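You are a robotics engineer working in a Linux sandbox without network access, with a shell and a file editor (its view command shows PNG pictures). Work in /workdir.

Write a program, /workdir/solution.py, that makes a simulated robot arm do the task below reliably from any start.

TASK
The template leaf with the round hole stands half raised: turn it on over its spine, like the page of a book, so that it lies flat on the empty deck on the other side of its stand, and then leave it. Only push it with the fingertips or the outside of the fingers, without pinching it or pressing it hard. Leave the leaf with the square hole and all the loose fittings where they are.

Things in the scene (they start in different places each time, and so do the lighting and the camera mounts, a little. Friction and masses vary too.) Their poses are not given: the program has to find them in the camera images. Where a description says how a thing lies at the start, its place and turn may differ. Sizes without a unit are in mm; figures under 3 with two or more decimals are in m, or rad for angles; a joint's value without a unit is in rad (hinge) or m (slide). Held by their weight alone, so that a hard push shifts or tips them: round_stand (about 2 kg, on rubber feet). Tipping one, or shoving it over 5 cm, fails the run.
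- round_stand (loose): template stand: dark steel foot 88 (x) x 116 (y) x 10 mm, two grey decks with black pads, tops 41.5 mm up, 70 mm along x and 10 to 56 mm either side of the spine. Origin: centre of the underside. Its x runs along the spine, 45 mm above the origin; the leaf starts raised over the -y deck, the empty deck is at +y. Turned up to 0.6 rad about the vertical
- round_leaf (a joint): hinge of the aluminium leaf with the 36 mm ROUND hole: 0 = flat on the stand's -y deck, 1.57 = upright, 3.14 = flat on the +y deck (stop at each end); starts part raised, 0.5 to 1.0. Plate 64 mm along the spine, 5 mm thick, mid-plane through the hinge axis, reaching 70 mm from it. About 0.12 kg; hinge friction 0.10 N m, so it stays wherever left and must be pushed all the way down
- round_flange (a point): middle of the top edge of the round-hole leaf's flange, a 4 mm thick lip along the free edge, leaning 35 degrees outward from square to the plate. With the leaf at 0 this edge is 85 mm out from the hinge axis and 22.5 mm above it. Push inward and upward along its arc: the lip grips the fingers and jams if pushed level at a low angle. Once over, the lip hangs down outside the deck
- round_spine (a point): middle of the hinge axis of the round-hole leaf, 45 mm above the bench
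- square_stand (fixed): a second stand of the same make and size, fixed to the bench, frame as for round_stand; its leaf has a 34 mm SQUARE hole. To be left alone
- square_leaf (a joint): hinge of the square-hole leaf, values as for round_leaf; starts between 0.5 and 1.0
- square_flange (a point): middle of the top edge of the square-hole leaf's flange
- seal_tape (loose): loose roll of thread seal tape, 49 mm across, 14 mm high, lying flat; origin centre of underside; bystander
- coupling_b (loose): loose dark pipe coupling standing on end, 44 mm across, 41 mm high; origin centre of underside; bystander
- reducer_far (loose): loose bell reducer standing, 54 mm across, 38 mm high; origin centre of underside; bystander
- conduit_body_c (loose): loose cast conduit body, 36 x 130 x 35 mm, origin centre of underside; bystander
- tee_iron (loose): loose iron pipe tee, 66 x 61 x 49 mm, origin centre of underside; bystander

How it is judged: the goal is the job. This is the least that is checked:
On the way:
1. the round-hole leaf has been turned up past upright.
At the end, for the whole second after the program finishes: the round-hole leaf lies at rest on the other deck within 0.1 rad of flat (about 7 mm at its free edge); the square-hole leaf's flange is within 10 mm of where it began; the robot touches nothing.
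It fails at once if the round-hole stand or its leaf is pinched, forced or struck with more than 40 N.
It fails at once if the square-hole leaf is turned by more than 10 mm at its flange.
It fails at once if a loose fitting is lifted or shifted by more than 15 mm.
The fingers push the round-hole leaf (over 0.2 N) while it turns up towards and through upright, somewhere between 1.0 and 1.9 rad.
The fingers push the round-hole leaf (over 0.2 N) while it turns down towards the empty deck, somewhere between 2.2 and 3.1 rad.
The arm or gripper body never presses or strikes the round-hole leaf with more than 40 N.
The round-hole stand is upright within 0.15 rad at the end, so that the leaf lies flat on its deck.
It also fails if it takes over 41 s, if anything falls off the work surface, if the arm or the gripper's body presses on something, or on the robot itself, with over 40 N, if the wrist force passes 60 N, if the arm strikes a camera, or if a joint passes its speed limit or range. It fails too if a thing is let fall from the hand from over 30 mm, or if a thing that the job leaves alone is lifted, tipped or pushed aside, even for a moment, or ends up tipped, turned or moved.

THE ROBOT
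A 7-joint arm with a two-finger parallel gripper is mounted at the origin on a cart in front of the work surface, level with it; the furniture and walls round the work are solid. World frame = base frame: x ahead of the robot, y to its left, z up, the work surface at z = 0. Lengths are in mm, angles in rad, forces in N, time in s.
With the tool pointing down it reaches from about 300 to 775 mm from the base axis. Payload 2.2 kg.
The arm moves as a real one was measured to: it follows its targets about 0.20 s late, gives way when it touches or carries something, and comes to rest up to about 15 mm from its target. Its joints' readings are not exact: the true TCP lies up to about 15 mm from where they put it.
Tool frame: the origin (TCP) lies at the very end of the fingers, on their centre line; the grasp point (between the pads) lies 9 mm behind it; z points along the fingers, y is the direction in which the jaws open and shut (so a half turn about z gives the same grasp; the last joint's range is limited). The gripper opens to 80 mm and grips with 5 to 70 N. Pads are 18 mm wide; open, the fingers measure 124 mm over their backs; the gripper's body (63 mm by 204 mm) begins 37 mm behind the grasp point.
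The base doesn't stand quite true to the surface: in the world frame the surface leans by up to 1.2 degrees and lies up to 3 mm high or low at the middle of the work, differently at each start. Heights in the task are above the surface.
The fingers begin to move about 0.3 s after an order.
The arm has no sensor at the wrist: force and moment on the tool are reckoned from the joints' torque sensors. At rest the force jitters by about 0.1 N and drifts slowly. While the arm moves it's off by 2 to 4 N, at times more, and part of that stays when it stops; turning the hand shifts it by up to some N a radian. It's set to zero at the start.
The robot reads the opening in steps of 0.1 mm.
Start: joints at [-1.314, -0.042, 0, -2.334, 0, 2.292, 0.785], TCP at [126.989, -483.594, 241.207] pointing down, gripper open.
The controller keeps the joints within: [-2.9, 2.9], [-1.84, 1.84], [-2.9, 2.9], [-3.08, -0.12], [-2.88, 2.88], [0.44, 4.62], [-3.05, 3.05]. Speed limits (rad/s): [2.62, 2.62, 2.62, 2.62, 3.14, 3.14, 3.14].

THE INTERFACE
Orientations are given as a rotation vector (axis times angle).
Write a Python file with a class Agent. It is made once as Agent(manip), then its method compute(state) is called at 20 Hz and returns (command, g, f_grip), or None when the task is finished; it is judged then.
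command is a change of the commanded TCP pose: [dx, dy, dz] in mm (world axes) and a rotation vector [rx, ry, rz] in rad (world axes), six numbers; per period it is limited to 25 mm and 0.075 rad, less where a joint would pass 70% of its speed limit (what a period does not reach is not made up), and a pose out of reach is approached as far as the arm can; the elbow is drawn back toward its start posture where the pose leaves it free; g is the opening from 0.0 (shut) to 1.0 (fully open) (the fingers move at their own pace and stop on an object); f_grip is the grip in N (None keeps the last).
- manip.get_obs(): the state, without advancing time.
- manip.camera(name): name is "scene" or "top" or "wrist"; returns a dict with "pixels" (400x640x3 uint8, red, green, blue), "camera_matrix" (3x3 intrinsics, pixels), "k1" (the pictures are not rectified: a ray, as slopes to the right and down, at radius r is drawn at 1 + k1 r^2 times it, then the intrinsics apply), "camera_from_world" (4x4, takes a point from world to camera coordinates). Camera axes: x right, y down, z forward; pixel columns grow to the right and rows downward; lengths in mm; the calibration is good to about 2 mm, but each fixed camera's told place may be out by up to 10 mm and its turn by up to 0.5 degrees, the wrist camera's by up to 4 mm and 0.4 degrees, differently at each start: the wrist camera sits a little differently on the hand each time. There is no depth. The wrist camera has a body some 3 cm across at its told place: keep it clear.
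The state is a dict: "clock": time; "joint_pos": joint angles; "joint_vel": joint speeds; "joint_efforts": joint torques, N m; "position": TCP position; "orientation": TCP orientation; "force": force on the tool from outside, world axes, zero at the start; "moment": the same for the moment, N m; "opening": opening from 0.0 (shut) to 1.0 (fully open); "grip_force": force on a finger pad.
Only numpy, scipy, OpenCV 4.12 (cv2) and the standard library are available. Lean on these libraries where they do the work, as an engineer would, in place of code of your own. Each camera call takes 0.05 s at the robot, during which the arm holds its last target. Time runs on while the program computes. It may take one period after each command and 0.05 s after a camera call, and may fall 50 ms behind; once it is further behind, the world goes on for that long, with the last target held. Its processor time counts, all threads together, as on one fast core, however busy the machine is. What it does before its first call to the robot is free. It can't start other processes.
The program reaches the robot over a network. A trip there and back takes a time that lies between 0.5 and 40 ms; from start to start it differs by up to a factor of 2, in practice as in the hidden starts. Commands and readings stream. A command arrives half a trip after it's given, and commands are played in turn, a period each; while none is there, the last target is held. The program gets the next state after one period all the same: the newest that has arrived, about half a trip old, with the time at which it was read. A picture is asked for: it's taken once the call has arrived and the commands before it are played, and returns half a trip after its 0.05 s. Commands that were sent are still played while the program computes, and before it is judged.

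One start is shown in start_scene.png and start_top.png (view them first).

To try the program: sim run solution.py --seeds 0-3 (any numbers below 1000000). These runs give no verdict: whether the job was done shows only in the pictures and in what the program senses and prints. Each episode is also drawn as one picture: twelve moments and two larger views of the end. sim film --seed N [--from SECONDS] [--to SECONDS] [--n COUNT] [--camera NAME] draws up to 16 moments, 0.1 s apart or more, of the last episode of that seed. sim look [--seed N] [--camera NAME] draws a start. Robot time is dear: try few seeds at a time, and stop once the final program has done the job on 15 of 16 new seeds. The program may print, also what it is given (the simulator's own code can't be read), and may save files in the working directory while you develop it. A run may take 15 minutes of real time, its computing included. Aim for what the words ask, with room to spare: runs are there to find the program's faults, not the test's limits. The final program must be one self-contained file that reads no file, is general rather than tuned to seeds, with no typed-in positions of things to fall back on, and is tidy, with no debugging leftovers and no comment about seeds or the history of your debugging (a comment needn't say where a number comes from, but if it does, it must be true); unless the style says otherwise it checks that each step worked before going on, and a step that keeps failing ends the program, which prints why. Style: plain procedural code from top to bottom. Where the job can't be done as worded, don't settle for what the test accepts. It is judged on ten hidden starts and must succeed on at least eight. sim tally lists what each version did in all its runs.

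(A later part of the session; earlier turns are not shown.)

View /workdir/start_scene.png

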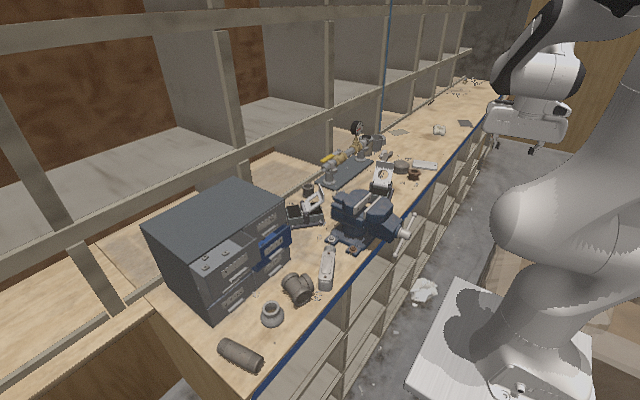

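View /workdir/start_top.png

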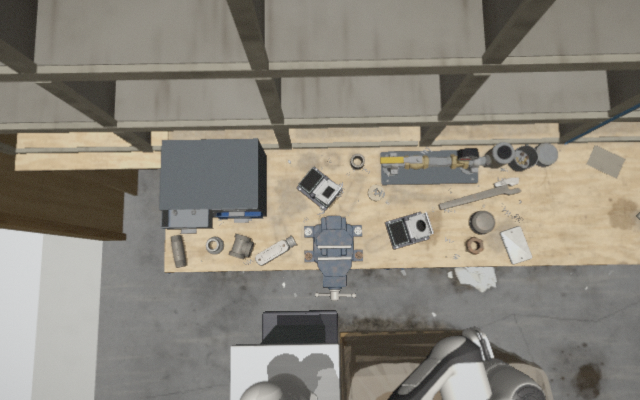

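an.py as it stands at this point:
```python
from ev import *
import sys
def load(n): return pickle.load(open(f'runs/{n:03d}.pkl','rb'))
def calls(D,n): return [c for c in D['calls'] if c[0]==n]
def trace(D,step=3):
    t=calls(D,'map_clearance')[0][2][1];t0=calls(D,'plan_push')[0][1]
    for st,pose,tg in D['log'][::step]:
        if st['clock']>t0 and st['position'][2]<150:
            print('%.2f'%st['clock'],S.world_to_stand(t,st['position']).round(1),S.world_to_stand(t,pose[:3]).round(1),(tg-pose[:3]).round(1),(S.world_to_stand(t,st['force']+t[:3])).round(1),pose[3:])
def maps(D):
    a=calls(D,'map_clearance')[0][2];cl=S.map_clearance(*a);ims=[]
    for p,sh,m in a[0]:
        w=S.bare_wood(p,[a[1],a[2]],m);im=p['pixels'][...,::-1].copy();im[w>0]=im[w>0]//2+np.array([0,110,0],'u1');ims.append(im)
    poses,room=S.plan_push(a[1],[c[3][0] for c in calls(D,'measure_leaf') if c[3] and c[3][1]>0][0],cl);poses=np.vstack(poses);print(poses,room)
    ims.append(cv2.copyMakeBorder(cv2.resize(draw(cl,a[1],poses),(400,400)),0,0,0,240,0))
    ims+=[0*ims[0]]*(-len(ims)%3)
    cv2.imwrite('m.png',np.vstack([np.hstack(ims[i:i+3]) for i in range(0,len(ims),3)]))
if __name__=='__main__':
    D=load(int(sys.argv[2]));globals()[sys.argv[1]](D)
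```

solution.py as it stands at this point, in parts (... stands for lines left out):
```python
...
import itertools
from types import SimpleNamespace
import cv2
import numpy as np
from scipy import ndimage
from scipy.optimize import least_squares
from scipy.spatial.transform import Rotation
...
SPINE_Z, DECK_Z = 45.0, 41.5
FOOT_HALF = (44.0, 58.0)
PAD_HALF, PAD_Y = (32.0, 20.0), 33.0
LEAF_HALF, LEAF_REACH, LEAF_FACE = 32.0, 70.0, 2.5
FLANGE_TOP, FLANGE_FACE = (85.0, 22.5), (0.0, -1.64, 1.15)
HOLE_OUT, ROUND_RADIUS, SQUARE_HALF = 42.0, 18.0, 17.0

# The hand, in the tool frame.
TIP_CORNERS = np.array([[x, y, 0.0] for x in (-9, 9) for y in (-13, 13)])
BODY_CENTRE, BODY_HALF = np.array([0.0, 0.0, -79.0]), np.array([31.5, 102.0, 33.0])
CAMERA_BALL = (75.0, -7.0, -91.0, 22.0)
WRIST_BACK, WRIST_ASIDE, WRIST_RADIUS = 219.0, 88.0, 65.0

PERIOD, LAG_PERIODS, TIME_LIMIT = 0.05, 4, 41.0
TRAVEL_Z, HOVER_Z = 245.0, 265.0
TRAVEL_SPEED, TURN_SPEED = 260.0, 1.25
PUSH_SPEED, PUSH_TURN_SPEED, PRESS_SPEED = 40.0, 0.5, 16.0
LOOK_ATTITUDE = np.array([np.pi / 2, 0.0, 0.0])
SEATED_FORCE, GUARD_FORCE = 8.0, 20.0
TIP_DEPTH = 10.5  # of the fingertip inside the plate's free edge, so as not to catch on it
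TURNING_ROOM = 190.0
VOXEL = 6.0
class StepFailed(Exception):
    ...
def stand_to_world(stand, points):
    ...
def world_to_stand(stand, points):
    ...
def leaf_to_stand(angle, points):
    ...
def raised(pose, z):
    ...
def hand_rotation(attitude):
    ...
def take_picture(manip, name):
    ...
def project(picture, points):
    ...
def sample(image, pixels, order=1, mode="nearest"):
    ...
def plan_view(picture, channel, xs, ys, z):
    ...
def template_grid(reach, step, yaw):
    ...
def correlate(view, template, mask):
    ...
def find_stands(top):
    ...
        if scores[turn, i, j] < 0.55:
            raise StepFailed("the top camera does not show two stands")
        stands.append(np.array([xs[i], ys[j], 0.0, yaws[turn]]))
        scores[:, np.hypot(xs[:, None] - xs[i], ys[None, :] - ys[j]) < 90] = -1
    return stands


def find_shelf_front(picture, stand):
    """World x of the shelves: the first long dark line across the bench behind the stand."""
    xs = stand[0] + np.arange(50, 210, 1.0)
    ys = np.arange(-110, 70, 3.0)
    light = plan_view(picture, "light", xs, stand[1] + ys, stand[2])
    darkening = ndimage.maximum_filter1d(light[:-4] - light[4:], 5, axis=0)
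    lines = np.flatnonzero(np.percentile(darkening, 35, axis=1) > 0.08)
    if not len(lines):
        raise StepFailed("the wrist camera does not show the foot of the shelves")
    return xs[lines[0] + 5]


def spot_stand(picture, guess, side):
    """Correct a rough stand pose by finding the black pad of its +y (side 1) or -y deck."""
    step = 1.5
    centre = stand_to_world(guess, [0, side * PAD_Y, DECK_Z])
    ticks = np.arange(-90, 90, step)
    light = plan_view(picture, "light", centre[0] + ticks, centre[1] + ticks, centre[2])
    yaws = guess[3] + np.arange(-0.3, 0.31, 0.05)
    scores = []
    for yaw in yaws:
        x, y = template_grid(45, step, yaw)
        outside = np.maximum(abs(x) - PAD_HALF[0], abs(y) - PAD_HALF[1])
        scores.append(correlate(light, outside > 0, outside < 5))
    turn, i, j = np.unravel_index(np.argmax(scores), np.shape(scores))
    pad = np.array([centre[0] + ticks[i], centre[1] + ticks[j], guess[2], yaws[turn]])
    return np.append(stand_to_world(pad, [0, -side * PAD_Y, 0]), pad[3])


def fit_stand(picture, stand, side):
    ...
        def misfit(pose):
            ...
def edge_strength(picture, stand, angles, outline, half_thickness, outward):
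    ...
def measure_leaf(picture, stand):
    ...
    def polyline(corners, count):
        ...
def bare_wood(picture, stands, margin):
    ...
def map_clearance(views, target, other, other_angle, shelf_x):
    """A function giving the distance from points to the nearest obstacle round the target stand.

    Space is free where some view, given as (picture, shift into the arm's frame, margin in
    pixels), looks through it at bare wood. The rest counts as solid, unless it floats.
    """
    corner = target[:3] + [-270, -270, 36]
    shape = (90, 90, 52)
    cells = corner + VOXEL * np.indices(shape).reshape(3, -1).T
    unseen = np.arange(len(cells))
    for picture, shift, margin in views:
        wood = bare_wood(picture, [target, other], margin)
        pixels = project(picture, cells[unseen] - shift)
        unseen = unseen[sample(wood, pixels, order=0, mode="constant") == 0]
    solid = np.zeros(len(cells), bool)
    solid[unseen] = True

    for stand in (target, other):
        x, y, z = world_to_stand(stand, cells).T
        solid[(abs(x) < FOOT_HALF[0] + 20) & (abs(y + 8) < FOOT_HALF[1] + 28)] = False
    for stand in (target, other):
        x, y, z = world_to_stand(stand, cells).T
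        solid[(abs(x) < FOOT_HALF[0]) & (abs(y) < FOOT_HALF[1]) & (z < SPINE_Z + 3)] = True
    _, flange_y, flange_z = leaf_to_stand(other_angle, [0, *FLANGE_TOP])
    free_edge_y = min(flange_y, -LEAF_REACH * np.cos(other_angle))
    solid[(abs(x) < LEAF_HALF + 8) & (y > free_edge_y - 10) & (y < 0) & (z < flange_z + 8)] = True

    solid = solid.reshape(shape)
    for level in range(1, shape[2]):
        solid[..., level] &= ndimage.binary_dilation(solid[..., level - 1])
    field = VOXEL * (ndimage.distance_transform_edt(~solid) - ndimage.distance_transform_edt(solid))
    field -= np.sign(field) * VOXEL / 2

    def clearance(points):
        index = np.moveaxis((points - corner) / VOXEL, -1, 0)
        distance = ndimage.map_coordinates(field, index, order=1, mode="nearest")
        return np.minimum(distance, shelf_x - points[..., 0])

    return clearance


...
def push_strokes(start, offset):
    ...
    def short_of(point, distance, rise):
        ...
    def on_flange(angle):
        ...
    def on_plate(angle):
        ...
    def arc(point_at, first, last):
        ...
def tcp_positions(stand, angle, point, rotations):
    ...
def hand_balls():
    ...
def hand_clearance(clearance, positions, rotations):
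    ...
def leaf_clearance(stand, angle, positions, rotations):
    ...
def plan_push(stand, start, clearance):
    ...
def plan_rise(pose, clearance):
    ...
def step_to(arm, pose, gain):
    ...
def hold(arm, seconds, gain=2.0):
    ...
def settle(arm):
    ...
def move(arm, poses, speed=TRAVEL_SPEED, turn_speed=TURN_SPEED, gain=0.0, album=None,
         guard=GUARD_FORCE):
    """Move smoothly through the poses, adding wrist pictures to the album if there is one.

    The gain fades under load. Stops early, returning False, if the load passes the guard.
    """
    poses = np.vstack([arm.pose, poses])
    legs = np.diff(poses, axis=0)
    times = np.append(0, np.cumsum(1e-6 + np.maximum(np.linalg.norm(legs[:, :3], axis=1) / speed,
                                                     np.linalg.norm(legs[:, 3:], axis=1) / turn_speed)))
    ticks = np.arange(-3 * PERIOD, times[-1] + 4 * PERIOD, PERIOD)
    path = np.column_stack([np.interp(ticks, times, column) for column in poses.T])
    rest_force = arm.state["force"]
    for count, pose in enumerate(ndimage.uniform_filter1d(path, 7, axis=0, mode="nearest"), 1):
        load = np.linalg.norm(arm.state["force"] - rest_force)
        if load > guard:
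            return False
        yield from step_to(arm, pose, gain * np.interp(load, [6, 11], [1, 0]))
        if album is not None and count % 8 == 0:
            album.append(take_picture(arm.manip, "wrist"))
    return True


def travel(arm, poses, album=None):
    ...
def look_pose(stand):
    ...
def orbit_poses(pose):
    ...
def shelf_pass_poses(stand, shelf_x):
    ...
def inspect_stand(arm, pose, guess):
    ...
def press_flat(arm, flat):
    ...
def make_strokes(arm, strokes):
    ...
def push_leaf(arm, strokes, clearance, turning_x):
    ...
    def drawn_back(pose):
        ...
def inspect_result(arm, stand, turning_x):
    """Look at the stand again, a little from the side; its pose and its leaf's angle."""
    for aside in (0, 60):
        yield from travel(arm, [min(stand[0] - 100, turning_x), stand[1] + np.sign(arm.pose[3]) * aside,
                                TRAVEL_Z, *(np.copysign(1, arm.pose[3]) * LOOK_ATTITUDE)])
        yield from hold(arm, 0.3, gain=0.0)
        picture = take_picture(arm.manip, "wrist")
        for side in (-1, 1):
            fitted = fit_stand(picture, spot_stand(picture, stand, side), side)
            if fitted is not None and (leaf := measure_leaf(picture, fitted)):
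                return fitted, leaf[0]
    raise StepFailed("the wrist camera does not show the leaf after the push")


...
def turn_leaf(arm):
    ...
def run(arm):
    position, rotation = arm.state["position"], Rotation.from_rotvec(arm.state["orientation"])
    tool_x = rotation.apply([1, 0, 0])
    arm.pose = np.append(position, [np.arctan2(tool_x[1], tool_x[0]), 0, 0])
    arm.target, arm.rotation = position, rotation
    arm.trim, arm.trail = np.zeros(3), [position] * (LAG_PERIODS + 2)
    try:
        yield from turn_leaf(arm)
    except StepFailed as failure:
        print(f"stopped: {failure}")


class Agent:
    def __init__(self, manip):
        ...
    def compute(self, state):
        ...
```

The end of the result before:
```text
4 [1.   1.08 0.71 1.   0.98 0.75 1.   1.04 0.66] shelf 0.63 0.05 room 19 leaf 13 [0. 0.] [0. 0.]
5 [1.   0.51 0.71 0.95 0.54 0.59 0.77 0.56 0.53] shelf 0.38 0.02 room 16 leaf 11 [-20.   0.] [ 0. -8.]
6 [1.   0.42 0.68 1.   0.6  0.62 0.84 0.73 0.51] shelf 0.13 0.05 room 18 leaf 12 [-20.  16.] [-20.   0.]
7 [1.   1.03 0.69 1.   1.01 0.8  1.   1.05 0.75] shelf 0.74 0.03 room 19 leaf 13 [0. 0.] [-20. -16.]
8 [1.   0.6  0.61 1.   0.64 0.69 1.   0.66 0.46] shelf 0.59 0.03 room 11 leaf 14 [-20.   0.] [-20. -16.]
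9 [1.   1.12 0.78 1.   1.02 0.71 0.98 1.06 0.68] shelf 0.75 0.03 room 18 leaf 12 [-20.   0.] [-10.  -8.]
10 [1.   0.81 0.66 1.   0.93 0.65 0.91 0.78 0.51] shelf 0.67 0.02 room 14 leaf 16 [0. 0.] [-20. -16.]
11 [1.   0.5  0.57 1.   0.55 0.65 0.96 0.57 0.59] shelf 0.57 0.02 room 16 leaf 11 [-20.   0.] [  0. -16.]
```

```bash
cd /workdir; cat > t15.py <<'E'
from an import *
import os
from scipy import ndimage
ims=[]
for n in range(int(sys.argv[1]),len(os.listdir('runs'))):
    D=load(n)
    if not calls(D,'map_clearance'): continue
    a=calls(D,'map_clearance')[0][2];near,far=sorted(a[1:3],key=lambda q:q[0]);p=a[0][-1][0]
    xs=far[0]+np.arange(50,210.);ys=far[1]+np.arange(-110,70,3.)
    L=S.plan_view(p,'light',xs,ys,far[2]);W=S.plan_view(p,'warmth',xs,ys,far[2]);i=int(a[4]-xs[0]-5)
    f=lambda A:np.percentile(ndimage.maximum_filter1d(A,5,axis=0),35,axis=1)
    dl=f(L[:-4]-L[4:]);dw=f(W[:-4]-W[4:]);c=f(L[:-4]-L[4:]+2*(W[:-4]-W[4:]))
    print(n,*['%.2f/%.2f'%(d[i:i+8].max(),d[:max(1,i-3)].max()) for d in (dl,dw,c)])
    ims.append(p['pixels'][:,400:,::-1])
cv2.imwrite('m.png',np.hstack(ims[:8]))
E
python3 t15.py 4
```

View /workdir/m.png

```text
4 0.63/0.05 0.08/0.01 0.82/0.03
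5 0.38/0.02 0.06/0.01 0.54/0.01
6 0.13/0.05 0.10/0.02 0.33/0.04
7 0.74/0.03 0.08/0.06 0.95/0.08
8 0.59/0.03 0.06/0.00 0.72/0.00
9 0.75/0.03 0.11/0.00 0.99/0.01
10 0.67/0.02 0.06/0.02 0.80/0.01
11 0.57/0.02 0.08/0.01 0.75/0.01
```

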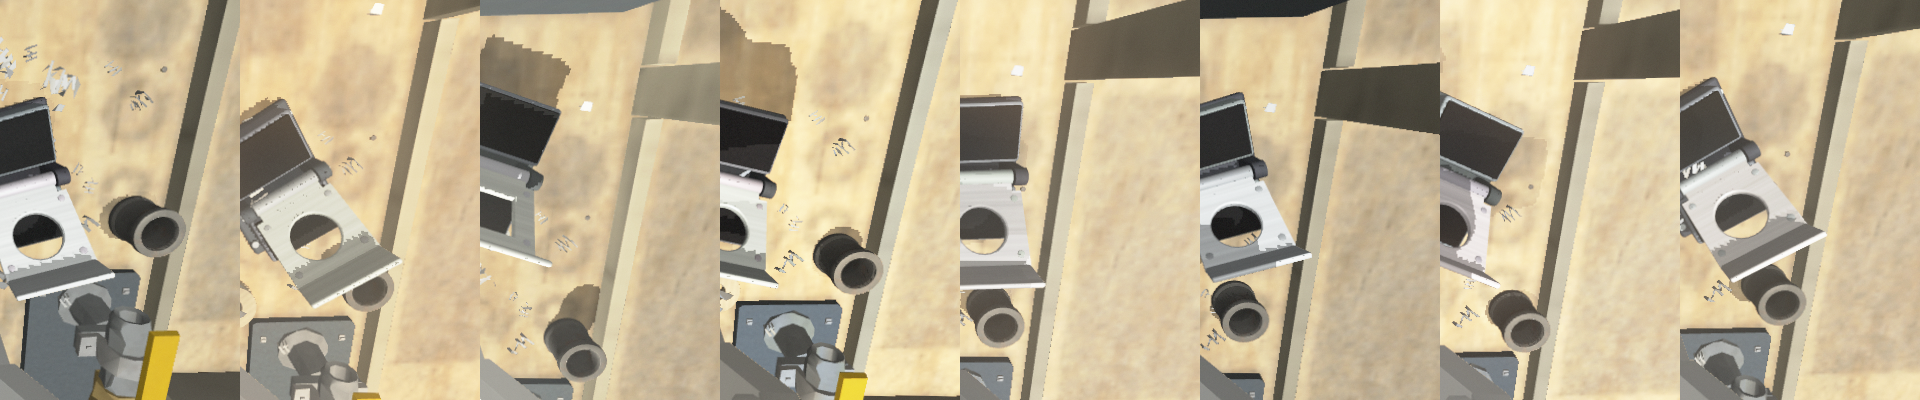

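```bash
cd /workdir; python3 - <<'E'
s=open('solution.py').read()
def rep(a,b):
    global s
    assert a in s,a
    s=s.replace(a,b)
a=s.index('def find_shelf_front');b=s.index('def spot_stand')
s=s[:a]+'''def find_shelf_front(picture, stand):
    """World x of the shelves: the first long line behind the stand where the wood turns dull."""
    xs, ys = stand[0] + np.arange(50, 220, 1.0), stand[1] + np.arange(-75, 85, 3.0)
    light, warmth = (plan_view(picture, name, xs, ys, stand[2]) for name in ("light", "warmth"))
    woodiness = light + 2 * warmth
    drop = ndimage.maximum_filter1d(woodiness[:-4] - woodiness[4:], 5, axis=0)
    lines = np.flatnonzero(np.percentile(drop, 35, axis=1) > 0.16)
    if not len(lines):
        raise StepFailed("the wrist camera does not show the foot of the shelves")
    return xs[lines[0] + 5]


'''+s[b:]
rep('''    for stand in (target, other):
        x, y, z = world_to_stand(stand, cells).T
        solid[(abs(x) < FOOT_HALF[0] + 20)''','''    # The stands are known, so their own shapes replace what the views left of them.
    for stand in (target, other):
        x, y, _ = world_to_stand(stand, cells).T
        solid[(abs(x) < FOOT_HALF[0] + 20)''')
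rep('''    _, flange_y, flange_z =''','''    x, y, z = world_to_stand(other, cells).T
    _, flange_y, flange_z =''')
rep('''    times = np.append(0, np.cumsum(1e-6 + np.maximum(np.linalg.norm(legs[:, :3], axis=1) / speed,
                                                     np.linalg.norm(legs[:, 3:], axis=1) / turn_speed)))
''','''    durations = np.maximum(np.linalg.norm(legs[:, :3], axis=1) / speed,
                           np.linalg.norm(legs[:, 3:], axis=1) / turn_speed)
    times = np.append(0, np.cumsum(durations + 1e-6))
''')
rep('''    for aside in (0, 60):
        yield from travel(arm, [min(stand[0] - 100, turning_x), stand[1] + np.sign(arm.pose[3]) * aside,
                                TRAVEL_Z, *(np.copysign(1, arm.pose[3]) * LOOK_ATTITUDE)])
''','''    x, facing = min(stand[0] - 100, turning_x), np.copysign(1, arm.pose[3])
    for y in (stand[1], stand[1] + facing * 60):
        yield from travel(arm, [x, y, TRAVEL_Z, *(facing * LOOK_ATTITUDE)])
''')
rep('PERIOD, LAG_PERIODS, TIME_LIMIT = 0.05, 4, 41.0','PERIOD, LAG_PERIODS, TIME_LIMIT = 0.05, 5, 41.0');rep('(LAG_PERIODS + 2)','(LAG_PERIODS + 1)')
open('solution.py','w').write(s)
E
python3 -c "
from an import *
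for n in range(4,12):
    a=calls(load(n),'map_clearance')[0][2];far=max(a[1:3],key=lambda q:q[0]);print(a[4],S.find_shelf_front(a[0][-1][0],far))"; cat solution.py; awk 'length>102' solution.py
```

```text
738.4204711161278 739.4204711161278
736.9392623851868 737.9392623851868
744.0878581944971 743.0878581944971
740.8486380437406 741.8486380437406
742.3121534579938 743.3121534579938
742.9567302175037 743.9567302175037
742.0538432632275 742.0538432632275
743.5372563788203 743.5372563788203
"""Turn the round-hole template leaf over its spine onto the empty deck.

The top camera finds the two stands. The wrist camera measures each stand, tells the holes
apart and maps the free space round them. The shut fingers then push the leaf along its arc,
with the hand turned and leant so that its body clears the clutter.

Units are mm, rad, N and s. A stand is (x, y, z, yaw). A hand attitude is (yaw, lean about
world x, lean about world y), with the fingers pointing straight down at zero lean.
"""
import itertools
from types import SimpleNamespace

import cv2
import numpy as np
from scipy import ndimage
from scipy.optimize import least_squares
from scipy.spatial.transform import Rotation

# The stand, in its own frame; leaf points are (along the spine, out from it, off the plate).
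SPINE_Z, DECK_Z = 45.0, 41.5
FOOT_HALF = (44.0, 58.0)
PAD_HALF, PAD_Y = (32.0, 20.0), 33.0
LEAF_HALF, LEAF_REACH, LEAF_FACE = 32.0, 70.0, 2.5
FLANGE_TOP, FLANGE_FACE = (85.0, 22.5), (0.0, -1.64, 1.15)
HOLE_OUT, ROUND_RADIUS, SQUARE_HALF = 42.0, 18.0, 17.0

# The hand, in the tool frame.
TIP_CORNERS = np.array([[x, y, 0.0] for x in (-9, 9) for y in (-13, 13)])
BODY_CENTRE, BODY_HALF = np.array([0.0, 0.0, -79.0]), np.array([31.5, 102.0, 33.0])
CAMERA_BALL = (75.0, -7.0, -91.0, 22.0)
WRIST_BACK, WRIST_ASIDE, WRIST_RADIUS = 219.0, 88.0, 65.0

PERIOD, LAG_PERIODS, TIME_LIMIT = 0.05, 5, 41.0
TRAVEL_Z, HOVER_Z = 245.0, 265.0
TRAVEL_SPEED, TURN_SPEED = 260.0, 1.25
PUSH_SPEED, PUSH_TURN_SPEED, PRESS_SPEED = 40.0, 0.5, 16.0
LOOK_ATTITUDE = np.array([np.pi / 2, 0.0, 0.0])
SEATED_FORCE, GUARD_FORCE = 8.0, 20.0
TIP_DEPTH = 10.5  # of the fingertip inside the plate's free edge, so as not to catch on it
TURNING_ROOM = 190.0
VOXEL = 6.0


class StepFailed(Exception):
    """A step did not work; the message says why."""


# ---------------------------------------------------------------- geometry

def stand_to_world(stand, points):
    return np.asarray(points, float) @ Rotation.from_euler("z", stand[3]).as_matrix().T + stand[:3]


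def world_to_stand(stand, points):
    return (points - stand[:3]) @ Rotation.from_euler("z", stand[3]).as_matrix()


def leaf_to_stand(angle, points):
    along, out, off = np.moveaxis(np.asarray(points, float), -1, 0)
    cos, sin = np.cos(angle), np.sin(angle)
    return np.stack(np.broadcast_arrays(along, off * sin - out * cos,
                                        SPINE_Z + out * sin + off * cos), axis=-1)


def raised(pose, z):
    return np.array([pose[0], pose[1], z, *pose[3:]])


def hand_rotation(attitude):
    attitude = np.asarray(attitude, float)
    return (Rotation.from_rotvec(attitude[..., [1, 2, 0]] * [1, 1, 0])
            * Rotation.from_rotvec(attitude[..., [1, 2, 0]] * [0, 0, 1])
            * Rotation.from_euler("x", np.pi))


# ---------------------------------------------------------------- pictures

def take_picture(manip, name):
    """A camera's picture, with two channels added: log brightness and warmth, log(red/blue)."""
    picture = dict(manip.camera(name))
    logs = np.log(cv2.GaussianBlur(picture["pixels"].astype(np.float32), (0, 0), 0.6) + 8)
    picture["light"] = logs.mean(axis=2)
    picture["warmth"] = logs[..., 0] - logs[..., 2]
    return picture


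def project(picture, points):
    pose, matrix = picture["camera_from_world"], picture["camera_matrix"]
    seen = points @ pose[:3, :3].T + pose[:3, 3]
    slopes = np.clip(seen[..., :2] / np.maximum(seen[..., 2:], 1.0), -2, 2)
    slopes = slopes * (1 + picture["k1"] * (slopes ** 2).sum(axis=-1, keepdims=True))
    return slopes * np.diag(matrix)[:2] + matrix[:2, 2]


def sample(image, pixels, order=1, mode="nearest"):
    return ndimage.map_coordinates(image, [pixels[..., 1], pixels[..., 0]], order=order, mode=mode)


def plan_view(picture, channel, xs, ys, z):
    """A channel of the picture as it falls on the level plane at height z, indexed [x, y]."""
    grid = np.stack(np.broadcast_arrays(xs[:, None], ys[None, :], z), axis=-1)
    return sample(picture[channel], project(picture, grid))


def template_grid(reach, step, yaw):
    """Stand-frame x and y at each cell of a square template for a stand turned by yaw."""
    ticks = np.arange(-(reach // step), reach // step + 1) * step
    x, y = np.meshgrid(ticks, ticks, indexing="ij")
    return x * np.cos(yaw) + y * np.sin(yaw), y * np.cos(yaw) - x * np.sin(yaw)


def correlate(view, template, mask):
    """Normalised correlation with the template centred on each cell of the view."""
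    score = cv2.matchTemplate(view, template.astype(np.float32), cv2.TM_CCOEFF_NORMED,
                              mask=mask.astype(np.float32))
    score = np.where(np.abs(score) <= 1, score, 0)
    return np.pad(score, len(template) // 2, constant_values=-1)


def find_stands(top):
    """Rough poses of both stands: grey patches on the wood, a dark pad beside a bright leaf."""
    step = 4
    xs, ys = np.arange(230, 850, step), np.arange(-850, 850, step)
    yaws = np.arange(-0.72, 0.73, 0.12)
    light, warmth = (plan_view(top, name, xs, ys, DECK_Z) for name in ("light", "warmth"))
    scores = []
    for yaw in yaws:
        x, y = template_grid(90, step, yaw)
        foot = (abs(x) < FOOT_HALF[0]) & (abs(y) < FOOT_HALF[1])
        pad = (abs(x) < PAD_HALF[0]) & (abs(y - PAD_Y) < PAD_HALF[1])
        leaf = (abs(x) < LEAF_HALF) & (y < 2) & (y > -50) & (np.hypot(x, y + 30) > 14)
        shade = np.select([pad, leaf, foot], [0.0, 1.0, 0.45], 1.0)
        near = (abs(x) < 56) & (y < 70)
        scores.append(correlate(light, shade, near & (y > -40))
                      + correlate(warmth, ~foot, near & (y > -85) & (abs(y + 65) > 10)))
    scores = np.array(scores) / 2
    stands = []
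    for _ in range(2):
        turn, i, j = np.unravel_index(scores.argmax(), scores.shape)
        if scores[turn, i, j] < 0.55:
            raise StepFailed("the top camera does not show two stands")
        stands.append(np.array([xs[i], ys[j], 0.0, yaws[turn]]))
        scores[:, np.hypot(xs[:, None] - xs[i], ys[None, :] - ys[j]) < 90] = -1
    return stands


def find_shelf_front(picture, stand):
    """World x of the shelves: the first long line behind the stand where the wood turns dull."""
    xs, ys = stand[0] + np.arange(50, 220, 1.0), stand[1] + np.arange(-75, 85, 3.0)
    light, warmth = (plan_view(picture, name, xs, ys, stand[2]) for name in ("light", "warmth"))
    woodiness = light + 2 * warmth
    drop = ndimage.maximum_filter1d(woodiness[:-4] - woodiness[4:], 5, axis=0)
    lines = np.flatnonzero(np.percentile(drop, 35, axis=1) > 0.16)
    if not len(lines):
        raise StepFailed("the wrist camera does not show the foot of the shelves")
    return xs[lines[0] + 5]


def spot_stand(picture, guess, side):
    """Correct a rough stand pose by finding the black pad of its +y (side 1) or -y deck."""
    step = 1.5
    centre = stand_to_world(guess, [0, side * PAD_Y, DECK_Z])
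    ticks = np.arange(-90, 90, step)
    light = plan_view(picture, "light", centre[0] + ticks, centre[1] + ticks, centre[2])
    yaws = guess[3] + np.arange(-0.3, 0.31, 0.05)
    scores = []
    for yaw in yaws:
        x, y = template_grid(45, step, yaw)
        outside = np.maximum(abs(x) - PAD_HALF[0], abs(y) - PAD_HALF[1])
        scores.append(correlate(light, outside > 0, outside < 5))
    turn, i, j = np.unravel_index(np.argmax(scores), np.shape(scores))
    pad = np.array([centre[0] + ticks[i], centre[1] + ticks[j], guess[2], yaws[turn]])
    return np.append(stand_to_world(pad, [0, -side * PAD_Y, 0]), pad[3])


def fit_stand(picture, stand, side):
    """Fit the stand to the edges of the pad on its +y (side 1) or -y deck; None if it is hidden."""
    spread = np.linspace(-0.85, 0.85, 14)
    outward = np.repeat([[1, 0, 0], [-1, 0, 0], [0, 1, 0], [0, -1, 0]], len(spread), axis=0)
    along = outward[:, [1, 0, 2]]
    edge = ((outward + along * np.tile(spread, 4)[:, None]) * [*PAD_HALF, 0]
            + [0, side * PAD_Y, DECK_Z])
    grey = picture["pixels"].mean(axis=2)
    for reach in (6.0, 3.0, 2.0):
        pixels = project(picture, stand_to_world(stand, edge))
        tangent = project(picture, stand_to_world(stand, edge + along)) - pixels
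        normal = tangent[:, ::-1] * [1, -1] / np.linalg.norm(tangent, axis=1, keepdims=True)
        normal *= np.sign((normal * (pixels - pixels.mean(axis=0))).sum(axis=1, keepdims=True))
        offsets = np.arange(-reach, reach + 0.1, 0.25)
        probes = pixels[:, None] + offsets[:, None] * normal[:, None]
        inner, outer = (sample(grey, probes + way * normal[:, None]) for way in (-0.75, 0.75))
        rise = (outer - inner) / (inner + 8) ** (1.0 if reach > 2 else 0.0)
        found = pixels + offsets[rise.argmax(axis=1), None] * normal

        def misfit(pose):
            return ((project(picture, stand_to_world(pose, edge)) - found) * normal).sum(axis=1)

        fit = least_squares(misfit, stand, loss="cauchy", f_scale=0.7, x_scale=[1, 1, 3, 0.02])
        stand = fit.x
    contrast = (sample(picture["light"], found + 2 * normal)
                - sample(picture["light"], found - 2 * normal))
    good = (abs(fit.fun) < 1) & (contrast > 0.12)
    return stand if good.mean() > 0.7 and abs(stand[2]) < 35 else None


def edge_strength(picture, stand, angles, outline, half_thickness, outward):
    """How clearly, 0 to 1, an outline on the leaf shows in the picture at each hinge angle.

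    Of the two faces' edges, the one on the silhouette counts: the outer one along the rim
    (outward 1) and the inner one round a hole (outward -1).
    """
    front, back = (project(picture, stand_to_world(stand, leaf_to_stand(angles[:, None], face)))
                   for face in (outline + half_thickness, outline - half_thickness))
    tangent = np.diff(front, axis=1)
    tangent *= 1.4 / np.linalg.norm(tangent, axis=2, keepdims=True)
    front, back = ((face[:, 1:] + face[:, :-1]) / 2 for face in (front, back))
    normal = tangent[..., ::-1] * [1, -1]
    normal *= outward * np.sign((normal * (front - front.mean(axis=1, keepdims=True)))
                                .sum(axis=2, keepdims=True))
    edge = np.where(((front - back) * normal).sum(axis=2, keepdims=True) > 0, front, back)
    across, along = (np.hypot(*[sample(picture[name], edge + way) - sample(picture[name], edge - way)
                                for name in ("light", "warmth")]) for way in (normal, tangent))
    return np.tanh(np.maximum(across - 2.5 * along, 0) / 0.25).mean(axis=1)


def measure_leaf(picture, stand):
    """The leaf's hinge angle, and by how much its hole looks more round than square; or None."""
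    def polyline(corners, count):
        return np.concatenate([np.linspace(a, b, count, endpoint=False)
                               for a, b in zip(corners, corners[1:])] + [corners[-1:]])

    side = np.array([[LEAF_HALF, 14, 0], [LEAF_HALF, 42, 0], [LEAF_HALF, LEAF_REACH, 0],
                     [LEAF_HALF, *FLANGE_TOP]])
    rim = polyline(np.vstack([side, [[0, *FLANGE_TOP]], side[::-1] * [-1, 1, 1]]), 8)
    plate = np.array([0, 0, LEAF_FACE])
    rim_thickness = np.where(rim[:, 2:] > 0, FLANGE_FACE, plate)
    turn = np.linspace(0, 2 * np.pi, 49)
    circle = ROUND_RADIUS * np.stack([np.cos(turn), np.sin(turn), 0 * turn], axis=1)
    square = SQUARE_HALF * polyline([[1, 1, 0], [1, -1, 0], [-1, -1, 0], [-1, 1, 0], [1, 1, 0]], 12)
    angles = np.arange(0.2, 3.35, 0.015)
    holes = np.array([edge_strength(picture, stand, angles, hole + [0, HOLE_OUT, 0], plate, -1)
                      for hole in (circle, square)])
    score = (edge_strength(picture, stand, angles, rim, rim_thickness, 1) + holes.max(axis=0)) / 2
    best = ndimage.gaussian_filter1d(score, 1.5).argmax()
    return (angles[best], holes[0, best] - holes[1, best]) if score[best] > 0.35 else None


# ---------------------------------------------------------------- free space

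def bare_wood(picture, stands, margin):
    """The pixels, less a margin, that are about as warm as the bench beside the stands."""
    turn = np.linspace(0, 2 * np.pi, 60)
    ring = 95 * np.stack([np.cos(turn), np.sin(turn), 0 * turn], axis=1)
    pixels = project(picture, np.vstack([stand[:3] + ring for stand in stands]))
    pixels = pixels[((pixels > 0) & (pixels < picture["warmth"].shape[::-1])).all(axis=1)]
    warmth = cv2.blur(picture["warmth"], (3, 3))
    if len(pixels) < 15:
        return np.zeros(warmth.shape, np.uint8)
    bench = np.percentile(sample(warmth, pixels), 75)
    wood = ((warmth > bench - 0.17) & (warmth < bench + 0.14)).astype(np.uint8)
    return cv2.erode(wood, np.ones((margin, margin), np.uint8))


def map_clearance(views, target, other, other_angle, shelf_x):
    """A function giving the distance from points to the nearest obstacle round the target stand.

    Space is free where some view, given as (picture, shift into the arm's frame, margin in
    pixels), looks through it at bare wood. The rest counts as solid, unless it floats.
    """
    corner = target[:3] + [-270, -270, 36]
    shape = (90, 90, 52)
    cells = corner + VOXEL * np.indices(shape).reshape(3, -1).T
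    unseen = np.arange(len(cells))
    for picture, shift, margin in views:
        wood = bare_wood(picture, [target, other], margin)
        pixels = project(picture, cells[unseen] - shift)
        unseen = unseen[sample(wood, pixels, order=0, mode="constant") == 0]
    solid = np.zeros(len(cells), bool)
    solid[unseen] = True

    # The stands are known, so their own shapes replace what the views left of them.
    for stand in (target, other):
        x, y, _ = world_to_stand(stand, cells).T
        solid[(abs(x) < FOOT_HALF[0] + 20) & (abs(y + 8) < FOOT_HALF[1] + 28)] = False
    for stand in (target, other):
        x, y, z = world_to_stand(stand, cells).T
        solid[(abs(x) < FOOT_HALF[0]) & (abs(y) < FOOT_HALF[1]) & (z < SPINE_Z + 3)] = True
    x, y, z = world_to_stand(other, cells).T
    _, flange_y, flange_z = leaf_to_stand(other_angle, [0, *FLANGE_TOP])
    free_edge_y = min(flange_y, -LEAF_REACH * np.cos(other_angle))
    solid[(abs(x) < LEAF_HALF + 8) & (y > free_edge_y - 10) & (y < 0) & (z < flange_z + 8)] = True

    solid = solid.reshape(shape)
    for level in range(1, shape[2]):
        solid[..., level] &= ndimage.binary_dilation(solid[..., level - 1])
    field = VOXEL * (ndimage.distance_transform_edt(~solid) - ndimage.distance_transform_edt(solid))
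    field -= np.sign(field) * VOXEL / 2

    def clearance(points):
        index = np.moveaxis((points - corner) / VOXEL, -1, 0)
        distance = ndimage.map_coordinates(field, index, order=1, mode="nearest")
        return np.minimum(distance, shelf_x - points[..., 0])

    return clearance


# ---------------------------------------------------------------- planning the push
< truncated lines 316-354 >
...rue)
    contact += (lead.max(axis=1) - contact @ push)[:, None] * push
    return stand_to_world(stand, point) - contact


def hand_balls():
    """Balls (x, y, z, radius) in the tool frame that cover the gripper's body, camera and stem."""
    radius = 10.0
    x, y, z = BODY_HALF - radius
    body = [[*(BODY_CENTRE + corner), radius]
            for corner in itertools.product((-x, x), np.linspace(-y, y, 11), (-z, z))]
    stem = [[0, 0, -back, 48] for back in (150, 190, 230)]
    return np.array(body + stem + [CAMERA_BALL])


def hand_clearance(clearance, positions, rotations):
    """For each hand pose, the least distance from the hand and wrist to an obstacle."""
    balls = hand_balls()
    centres = positions[:, None] + balls[:, :3] @ rotations.transpose(0, 2, 1)
    axis = rotations[:, :, 2]
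    inward = -positions * [1, 1, 0]
    inward -= axis * (inward * axis).sum(axis=1, keepdims=True)
    inward /= np.linalg.norm(inward, axis=1, keepdims=True)
    wrist = positions - WRIST_BACK * axis + WRIST_ASIDE * inward
    return np.minimum((clearance(centres) - balls[:, 3]).min(axis=1),
                      clearance(wrist) - WRIST_RADIUS)


def leaf_clearance(stand, angle, positions, rotations):
    """For each hand pose, the least distance from the gripper's body and camera to the leaf."""
    edge = [[x, *line] for x in np.linspace(-LEAF_HALF, LEAF_HALF, 5)
            for line in (FLANGE_TOP, (LEAF_REACH, 0), (HOLE_OUT, 0))]
    edge = (stand_to_world(stand, leaf_to_stand(angle, edge)) - positions[:, None]) @ rotations
    beyond = abs(edge - BODY_CENTRE) - BODY_HALF
    body = np.linalg.norm(np.maximum(beyond, 0), axis=2) + np.minimum(beyond.max(axis=2), 0)
    camera = np.linalg.norm(edge - CAMERA_BALL[:3], axis=2) - CAMERA_BALL[3]
    return np.minimum(body, camera).min(axis=1)


def plan_push(stand, start, clearance):
    """The hand poses (position, attitude) of each stroke, and the least clearance they keep.

    Dynamic programming picks an attitude for each station, trading clearance against leaning
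    and turning. The push is beside the hole, on whichever side leaves more room.
    """
    bearing = np.arctan2(stand[1], stand[0])
    options = np.array(list(itertools.product(bearing + np.arange(-1.7, 3.15, 0.2),
                                              np.arange(0, 0.5, 0.12),
                                              np.arange(-0.6, 0.4, 0.12))))
    turn = np.linalg.norm(options[:, None] - options[None], axis=2)
    turn_cost = np.where(turn < 0.27, 0.7 * turn, np.inf)
    lean_cost = 0.4 * (options[:, 1:] ** 2).sum(axis=1)
    leans = stand_to_world(stand, options[:, [1, 2, 0]] * [1, 1, 0]) - stand[:3]
    attitudes = np.column_stack([options[:, 0], leans[:, :2]])
    rotations = hand_rotation(attitudes).as_matrix()

    plans = []
    for offset in (-15.0, 15.0):
        strokes = push_strokes(start, offset)
        total, stages = None, []
        for angle, point in itertools.chain(*strokes):
            positions = tcp_positions(stand, angle, point, rotations)
            room = np.minimum(hand_clearance(clearance, positions, rotations),
                              leaf_clearance(stand, angle, positions, rotations) + 6)
            cost = 4 * np.exp(-room / 7) + lean_cost
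            before = None if total is None else (total + turn_cost).argmin(axis=1)
            total = cost if total is None else cost + (total + turn_cost).min(axis=1)
            stages.append((positions, room, before))
        choice, poses, least = total.argmin(), [], np.inf
        for positions, room, before in reversed(stages):
            poses.insert(0, np.append(positions[choice], attitudes[choice]))
            least = min(least, room[choice])
            choice = None if before is None else before[choice]
        ends = np.cumsum([len(stroke) for stroke in strokes])
        plans.append((total.min(), np.split(np.array(poses), ends[:-1]), least))
    return min(plans, key=lambda plan: plan[0])[1:]


def plan_rise(pose, clearance):
    """Poses from just above a working pose up to hover height, edging away from what is near."""
    shifts = np.array([[x, y, 0] for x in (-20, -10, 0, 10) for y in (-16, -8, 0, 8, 16)])
    rotations = np.repeat(hand_rotation(pose[3:]).as_matrix()[None], len(shifts), axis=0)
    cost = 0.001 * np.linalg.norm(shifts, axis=1)
    for height, share in ((55, 0.5), (80, 1), (130, 1)):
        room = hand_clearance(clearance, pose[:3] + share * shifts + [0, 0, height], rotations)
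        cost += np.exp(-room / 10)
    aside = pose + np.append(shifts[cost.argmin()], np.zeros(3))
    return [raised(pose, pose[2] + 30), raised(aside, pose[2] + 80), raised(aside, HOVER_Z)]


# ---------------------------------------------------------------- moving

def step_to(arm, pose, gain):
    """Command one period toward pose, trimming out the arm's lasting position error at this gain."""
    arm.trail = arm.trail[1:] + [pose[:3]]
    error = arm.trail[0] - arm.state["position"]
    arm.trim = np.clip(arm.trim + gain * PERIOD * error, -11, 11)
    target = pose[:3] + arm.trim + np.clip(0.3 * gain * error, -6, 6)
    rotation = hand_rotation(pose[3:])
    command = np.append(target - arm.target, (rotation * arm.rotation.inv()).as_rotvec())
    arm.pose, arm.target, arm.rotation = pose, target, rotation
    yield command, 0.0, 20.0


def hold(arm, seconds, gain=2.0):
    for _ in range(round(seconds / PERIOD)):
        yield from step_to(arm, arm.pose, gain)


def settle(arm):
    """Hold the pose until the arm, whose joints stick, has come to it. False if it does not."""
    yield from hold(arm, 0.25)
    for _ in range(30):
        if np.linalg.norm(arm.state["position"] - arm.pose[:3]) < 3:
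            return True
        yield from step_to(arm, arm.pose, 2.5)
    return np.linalg.norm(arm.state["position"] - arm.pose[:3]) < 6


def move(arm, poses, speed=TRAVEL_SPEED, turn_speed=TURN_SPEED, gain=0.0, album=None,
         guard=GUARD_FORCE):
    """Move smoothly through the poses, adding wrist pictures to the album if there is one.

    The gain fades under load. Stops early, returning False, if the load passes the guard.
    """
    poses = np.vstack([arm.pose, poses])
    legs = np.diff(poses, axis=0)
    durations = np.maximum(np.linalg.norm(legs[:, :3], axis=1) / speed,
                           np.linalg.norm(legs[:, 3:], axis=1) / turn_speed)
    times = np.append(0, np.cumsum(durations + 1e-6))
    ticks = np.arange(-3 * PERIOD, times[-1] + 4 * PERIOD, PERIOD)
    path = np.column_stack([np.interp(ticks, times, column) for column in poses.T])
    rest_force = arm.state["force"]
    for count, pose in enumerate(ndimage.uniform_filter1d(path, 7, axis=0, mode="nearest"), 1):
        load = np.linalg.norm(arm.state["force"] - rest_force)
        if load > guard:
            return False
        yield from step_to(arm, pose, gain * np.interp(load, [6, 11], [1, 0]))
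        if album is not None and count % 8 == 0:
            album.append(take_picture(arm.manip, "wrist"))
    return True


def travel(arm, poses, album=None):
    """Move through space that should be free."""
    if not (yield from move(arm, poses, album=album)):
        raise StepFailed("the hand met something on its way")


def look_pose(stand):
    """A pose from which the wrist camera sees the stand, with no part of the hand beyond it."""
    x, y, _ = stand_to_world(stand, [0, 50, 0])
    return np.array([min(x, stand[0]) - 60, y - 50, TRAVEL_Z, *LOOK_ATTITUDE])


def orbit_poses(pose):
    """A high loop on the robot's side of a look pose, the camera aimed inward over the clutter."""
    return pose + np.array([[-190, -170, 40, 0.4, 0.1, -0.3],
                            [-190, 70, 75, 0.3, 0.0, -0.3],
                            [-60, 80, 50, 0.0, -0.3, -0.1]])


def shelf_pass_poses(stand, shelf_x):
    """A pass along the shelves by a stand, the camera next to them and aimed back inward."""
    x = shelf_x - CAMERA_BALL[0] - 65
    return np.array([[x - 60, stand[1] + 30, TRAVEL_Z + 35, 0.5, -0.3, 0.0],
                     [x, stand[1] + 30, TRAVEL_Z + 35, 0.0, -0.3, 0.0],
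                     [x, stand[1] - 170, TRAVEL_Z + 60, 0.0, 0.3, 0.0]])


def inspect_stand(arm, pose, guess):
    """Look at a stand from pose and measure it and its leaf."""
    yield from travel(arm, pose)
    yield from hold(arm, 0.4, gain=0.0)
    for _ in range(3):
        picture = take_picture(arm.manip, "wrist")
        stand = fit_stand(picture, spot_stand(picture, guess, 1), 1)
        if stand is not None and (leaf := measure_leaf(picture, stand)):
            return SimpleNamespace(stand=stand, angle=leaf[0], roundness=leaf[1], picture=picture,
                                   shift=(stand - guess)[:3] * [1, 1, 0])
        yield from travel(arm, arm.pose + [-25, 0, 0, 0, 0, 0])
        yield from hold(arm, 0.4, gain=0.0)
    raise StepFailed("the wrist camera does not show a stand where the top camera saw one")


def press_flat(arm, flat):
    """Lower the fingers toward the pose at which the leaf is flat; True if its stop is felt."""
    rest_force = arm.state["force"][2]
    while arm.pose[2] > flat[2] - 35 and arm.state["position"][2] > flat[2] - 9:
        yield from step_to(arm, arm.pose - [0, 0, PRESS_SPEED * PERIOD, 0, 0, 0], 0.0)
        if arm.state["force"][2] - rest_force > SEATED_FORCE:
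            return arm.state["position"][2] < flat[2] + 7
    return False


def make_strokes(arm, strokes):
    """Make the strokes and press the leaf flat. False if the hand is held up or feels no stop."""
    for stroke in strokes:
        if not ((yield from move(arm, stroke[0], speed=80.0, gain=1.0)) and (yield from settle(arm))):
            return False
        arc = stroke[1:].copy()
        if stroke is strokes[-1]:
            arc[-1, 2] += 9
        if not (yield from move(arm, arc, PUSH_SPEED, PUSH_TURN_SPEED, gain=1.5)):
            return False
        yield from hold(arm, 0.25)
    return (yield from press_flat(arm, strokes[-1][-1]))


def push_leaf(arm, strokes, clearance, turning_x):
    """Come down beside the leaf, turn it and rise again. True if it was felt to lie flat.

    The hand makes its large turns no further out than turning_x, clear of the shelves.
    """
    def drawn_back(pose):
        return [min(pose[0], turning_x), *pose[1:]]

    low, middle, hover = plan_rise(strokes[0][0], clearance)
    way_in = [hover, middle]
    if max(hover[0], arm.pose[0]) > turning_x:
        way_in = [drawn_back((arm.pose + hover) / 2), drawn_back(hover)] + way_in
    yield from travel(arm, way_in)
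    yield from hold(arm, 0.2)
    seated = ((yield from move(arm, low, speed=100.0, gain=1.0))
              and (yield from make_strokes(arm, strokes)))

    arm.trim = np.zeros(3)
    low, middle, hover = plan_rise(np.append(arm.state["position"], arm.pose[3:]), clearance)
    yield from move(arm, low, speed=100.0, guard=np.inf)
    yield from travel(arm, [middle, hover, drawn_back(hover)])
    return seated


def inspect_result(arm, stand, turning_x):
    """Look at the stand again, a little from the side; its pose and its leaf's angle."""
    x, facing = min(stand[0] - 100, turning_x), np.copysign(1, arm.pose[3])
    for y in (stand[1], stand[1] + facing * 60):
        yield from travel(arm, [x, y, TRAVEL_Z, *(facing * LOOK_ATTITUDE)])
        yield from hold(arm, 0.3, gain=0.0)
        picture = take_picture(arm.manip, "wrist")
        for side in (-1, 1):
            fitted = fit_stand(picture, spot_stand(picture, stand, side), side)
            if fitted is not None and (leaf := measure_leaf(picture, fitted)):
                return fitted, leaf[0]
    raise StepFailed("the wrist camera does not show the leaf after the push")


# ---------------------------------------------------------------- the job

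def turn_leaf(arm):
    top, scene = take_picture(arm.manip, "top"), take_picture(arm.manip, "scene")
    near_guess, far_guess = sorted(find_stands(top), key=lambda stand: stand[0])

    # Measure both stands, photographing the clutter on the way from one to the other.
    near = yield from inspect_stand(arm, look_pose(near_guess), near_guess)
    far_pose = look_pose(far_guess)
    survey = []
    yield from travel(arm, orbit_poses(far_pose), survey)
    far = yield from inspect_stand(arm, far_pose, far_guess)

    other, target = sorted([near, far], key=lambda seen: seen.roundness)
    if not other.roundness < 0 < target.roundness:
        raise StepFailed("the round hole cannot be told from the square one")
    shelf_x = find_shelf_front(far.picture, far.stand)
    turning_x = shelf_x - TURNING_ROOM
    if target.stand[0] > turning_x:
        yield from travel(arm, shelf_pass_poses(target.stand, shelf_x), survey)
    views = [(top, target.shift, 3), (scene, np.zeros(3), 7)]
    views += [(picture, np.zeros(3), 7) for picture in survey + [near.picture, far.picture]]
    clearance = map_clearance(views, target.stand, other.stand, other.angle, shelf_x)

    # Push, then look; push again from wherever the leaf is if it is not flat and time allows.
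    stand, angle = target.stand, target.angle
    while True:
        strokes, room = plan_push(stand, min(angle, 2.9), clearance)
        print(f"leaf at {angle:.2f} rad; pushing with {room:.0f} mm clear round the hand")
        if room < -5:
            raise StepFailed("there is no room for the hand beside the leaf")
        seated = yield from push_leaf(arm, strokes, clearance, turning_x)
        felt = f"the leaf's stop on the deck was {'' if seated else 'not '}felt"
        if arm.state["clock"] > TIME_LIMIT - 4.5:
            print(f"{'done' if seated else 'stopped'}: {felt}; there is no time for a last look")
            return
        stand, angle = yield from inspect_result(arm, stand, turning_x)
        if seated and angle > np.pi - 0.2:
            print(f"done: {felt} and it is seen at {angle:.2f} rad")
            return
        if arm.state["clock"] > TIME_LIMIT - 10 - 2.5 * (np.pi - angle):
            raise StepFailed(f"{felt}, it is seen at {angle:.2f} rad, and time is too short to retry")


def run(arm):
    position, rotation = arm.state["position"], Rotation.from_rotvec(arm.state["orientation"])
    tool_x = rotation.apply([1, 0, 0])
    arm.pose = np.append(position, [np.arctan2(tool_x[1], tool_x[0]), 0, 0])
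    arm.target, arm.rotation = position, rotation
    arm.trim, arm.trail = np.zeros(3), [position] * (LAG_PERIODS + 1)
    try:
        yield from turn_leaf(arm)
    except StepFailed as failure:
        print(f"stopped: {failure}")


class Agent:
    def __init__(self, manip):
        self.arm = SimpleNamespace(manip=manip)
        self.commands = run(self.arm)

    def compute(self, state):
        self.arm.state = state
        if state["clock"] > TIME_LIMIT - 0.5:
            print("stopped: out of time")
            return None
        return next(self.commands, None)
```

```bash
cd /workdir; python3 - <<'E'
s=open('solution.py').read()
def rep(a,b):
    global s
    assert a in s,a
    s=s.replace(a,b)
rep('''    return pose + np.array([[-190, -170, 40, 0.4, 0.1, -0.3],
                            [-190, 70, 75, 0.3, 0.0, -0.3],
                            [-60, 80, 50, 0.0, -0.3, -0.1]])''','''    inward = min(190, pose[0] - INNER_REACH)
    return pose + np.array([[-inward, -170, 40, 0.4, 0.1, -0.3],
                            [-inward, 70, 75, 0.3, 0.0, -0.3],
                            [-60, 80, 50, 0.0, -0.3, -0.1]])''')
rep('TURNING_ROOM = 190.0','TURNING_ROOM = 190.0  # between the TCP and the shelves, for the hand to turn freely\nINNER_REACH = 350.0  # from the base axis; nearer in, a leaning hand folds the elbow too far')
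rep('np.arange(-90, 90, step)','np.arange(-99, 100, step)')
rep('''        rise = (outer - inner) / (inner + 8) ** (1.0 if reach > 2 else 0.0)
''','''        # The relative rise singles out the black pad's edge; the plain rise then places it.
        rise = (outer - inner) / (inner + 8) if reach > 2 else outer - inner
''')
open('solution.py','w').write(s)
E
sim run solution.py --seeds 100-103
```

```text
seed 100: ran (26.37 s, 0.77 s of it while the program computed)
  peaks (forces smoothed over 0.04 s; joint_speed as a share of its limit): {'wrist_N': 10.3, 'joint_speed': 0.52}
  printed:
    leaf at 0.82 rad; pushing with 19 mm clear round the hand
    done: the leaf's stop on the deck was felt and it is seen at 3.11 rad
seed 101: ran (30.8 s, 0.74 s of it while the program computed)
  peaks (forces smoothed over 0.04 s; joint_speed as a share of its limit): {'wrist_N': 9.81, 'joint_speed': 0.47}
  printed:
    leaf at 0.73 rad; pushing with 20 mm clear round the hand
    done: the leaf's stop on the deck was felt and it is seen at 3.08 rad
seed 102: ran (28.6 s, 0.74 s of it while the program computed)
  peaks (forces smoothed over 0.04 s; joint_speed as a share of its limit): {'wrist_N': 10.04, 'joint_speed': 0.53}
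  printed:
    leaf at 0.64 rad; pushing with 21 mm clear round the hand
    done: the leaf's stop on the deck was felt and it is seen at 3.16 rad
seed 103: ran (23.37 s, 0.82 s of it while the program computed)
  peaks (forces smoothed over 0.04 s; joint_speed as a share of its limit): {'wrist_N': 10.45, 'joint_speed': 0.47}
  printed:
    leaf at 1.03 rad; pushing with 16 mm clear round the hand
    done: the leaf's stop on the deck was felt and it is seen at 3.11 rad
seed 100 drawn, picture: /workdir/pics/film_20_100.png
seed 101 drawn, picture: /workdir/pics/film_20_101.png
seed 102 drawn, picture: /workdir/pics/film_20_102.png
seed 103 drawn, picture: /workdir/pics/film_20_103.png
4 run
```

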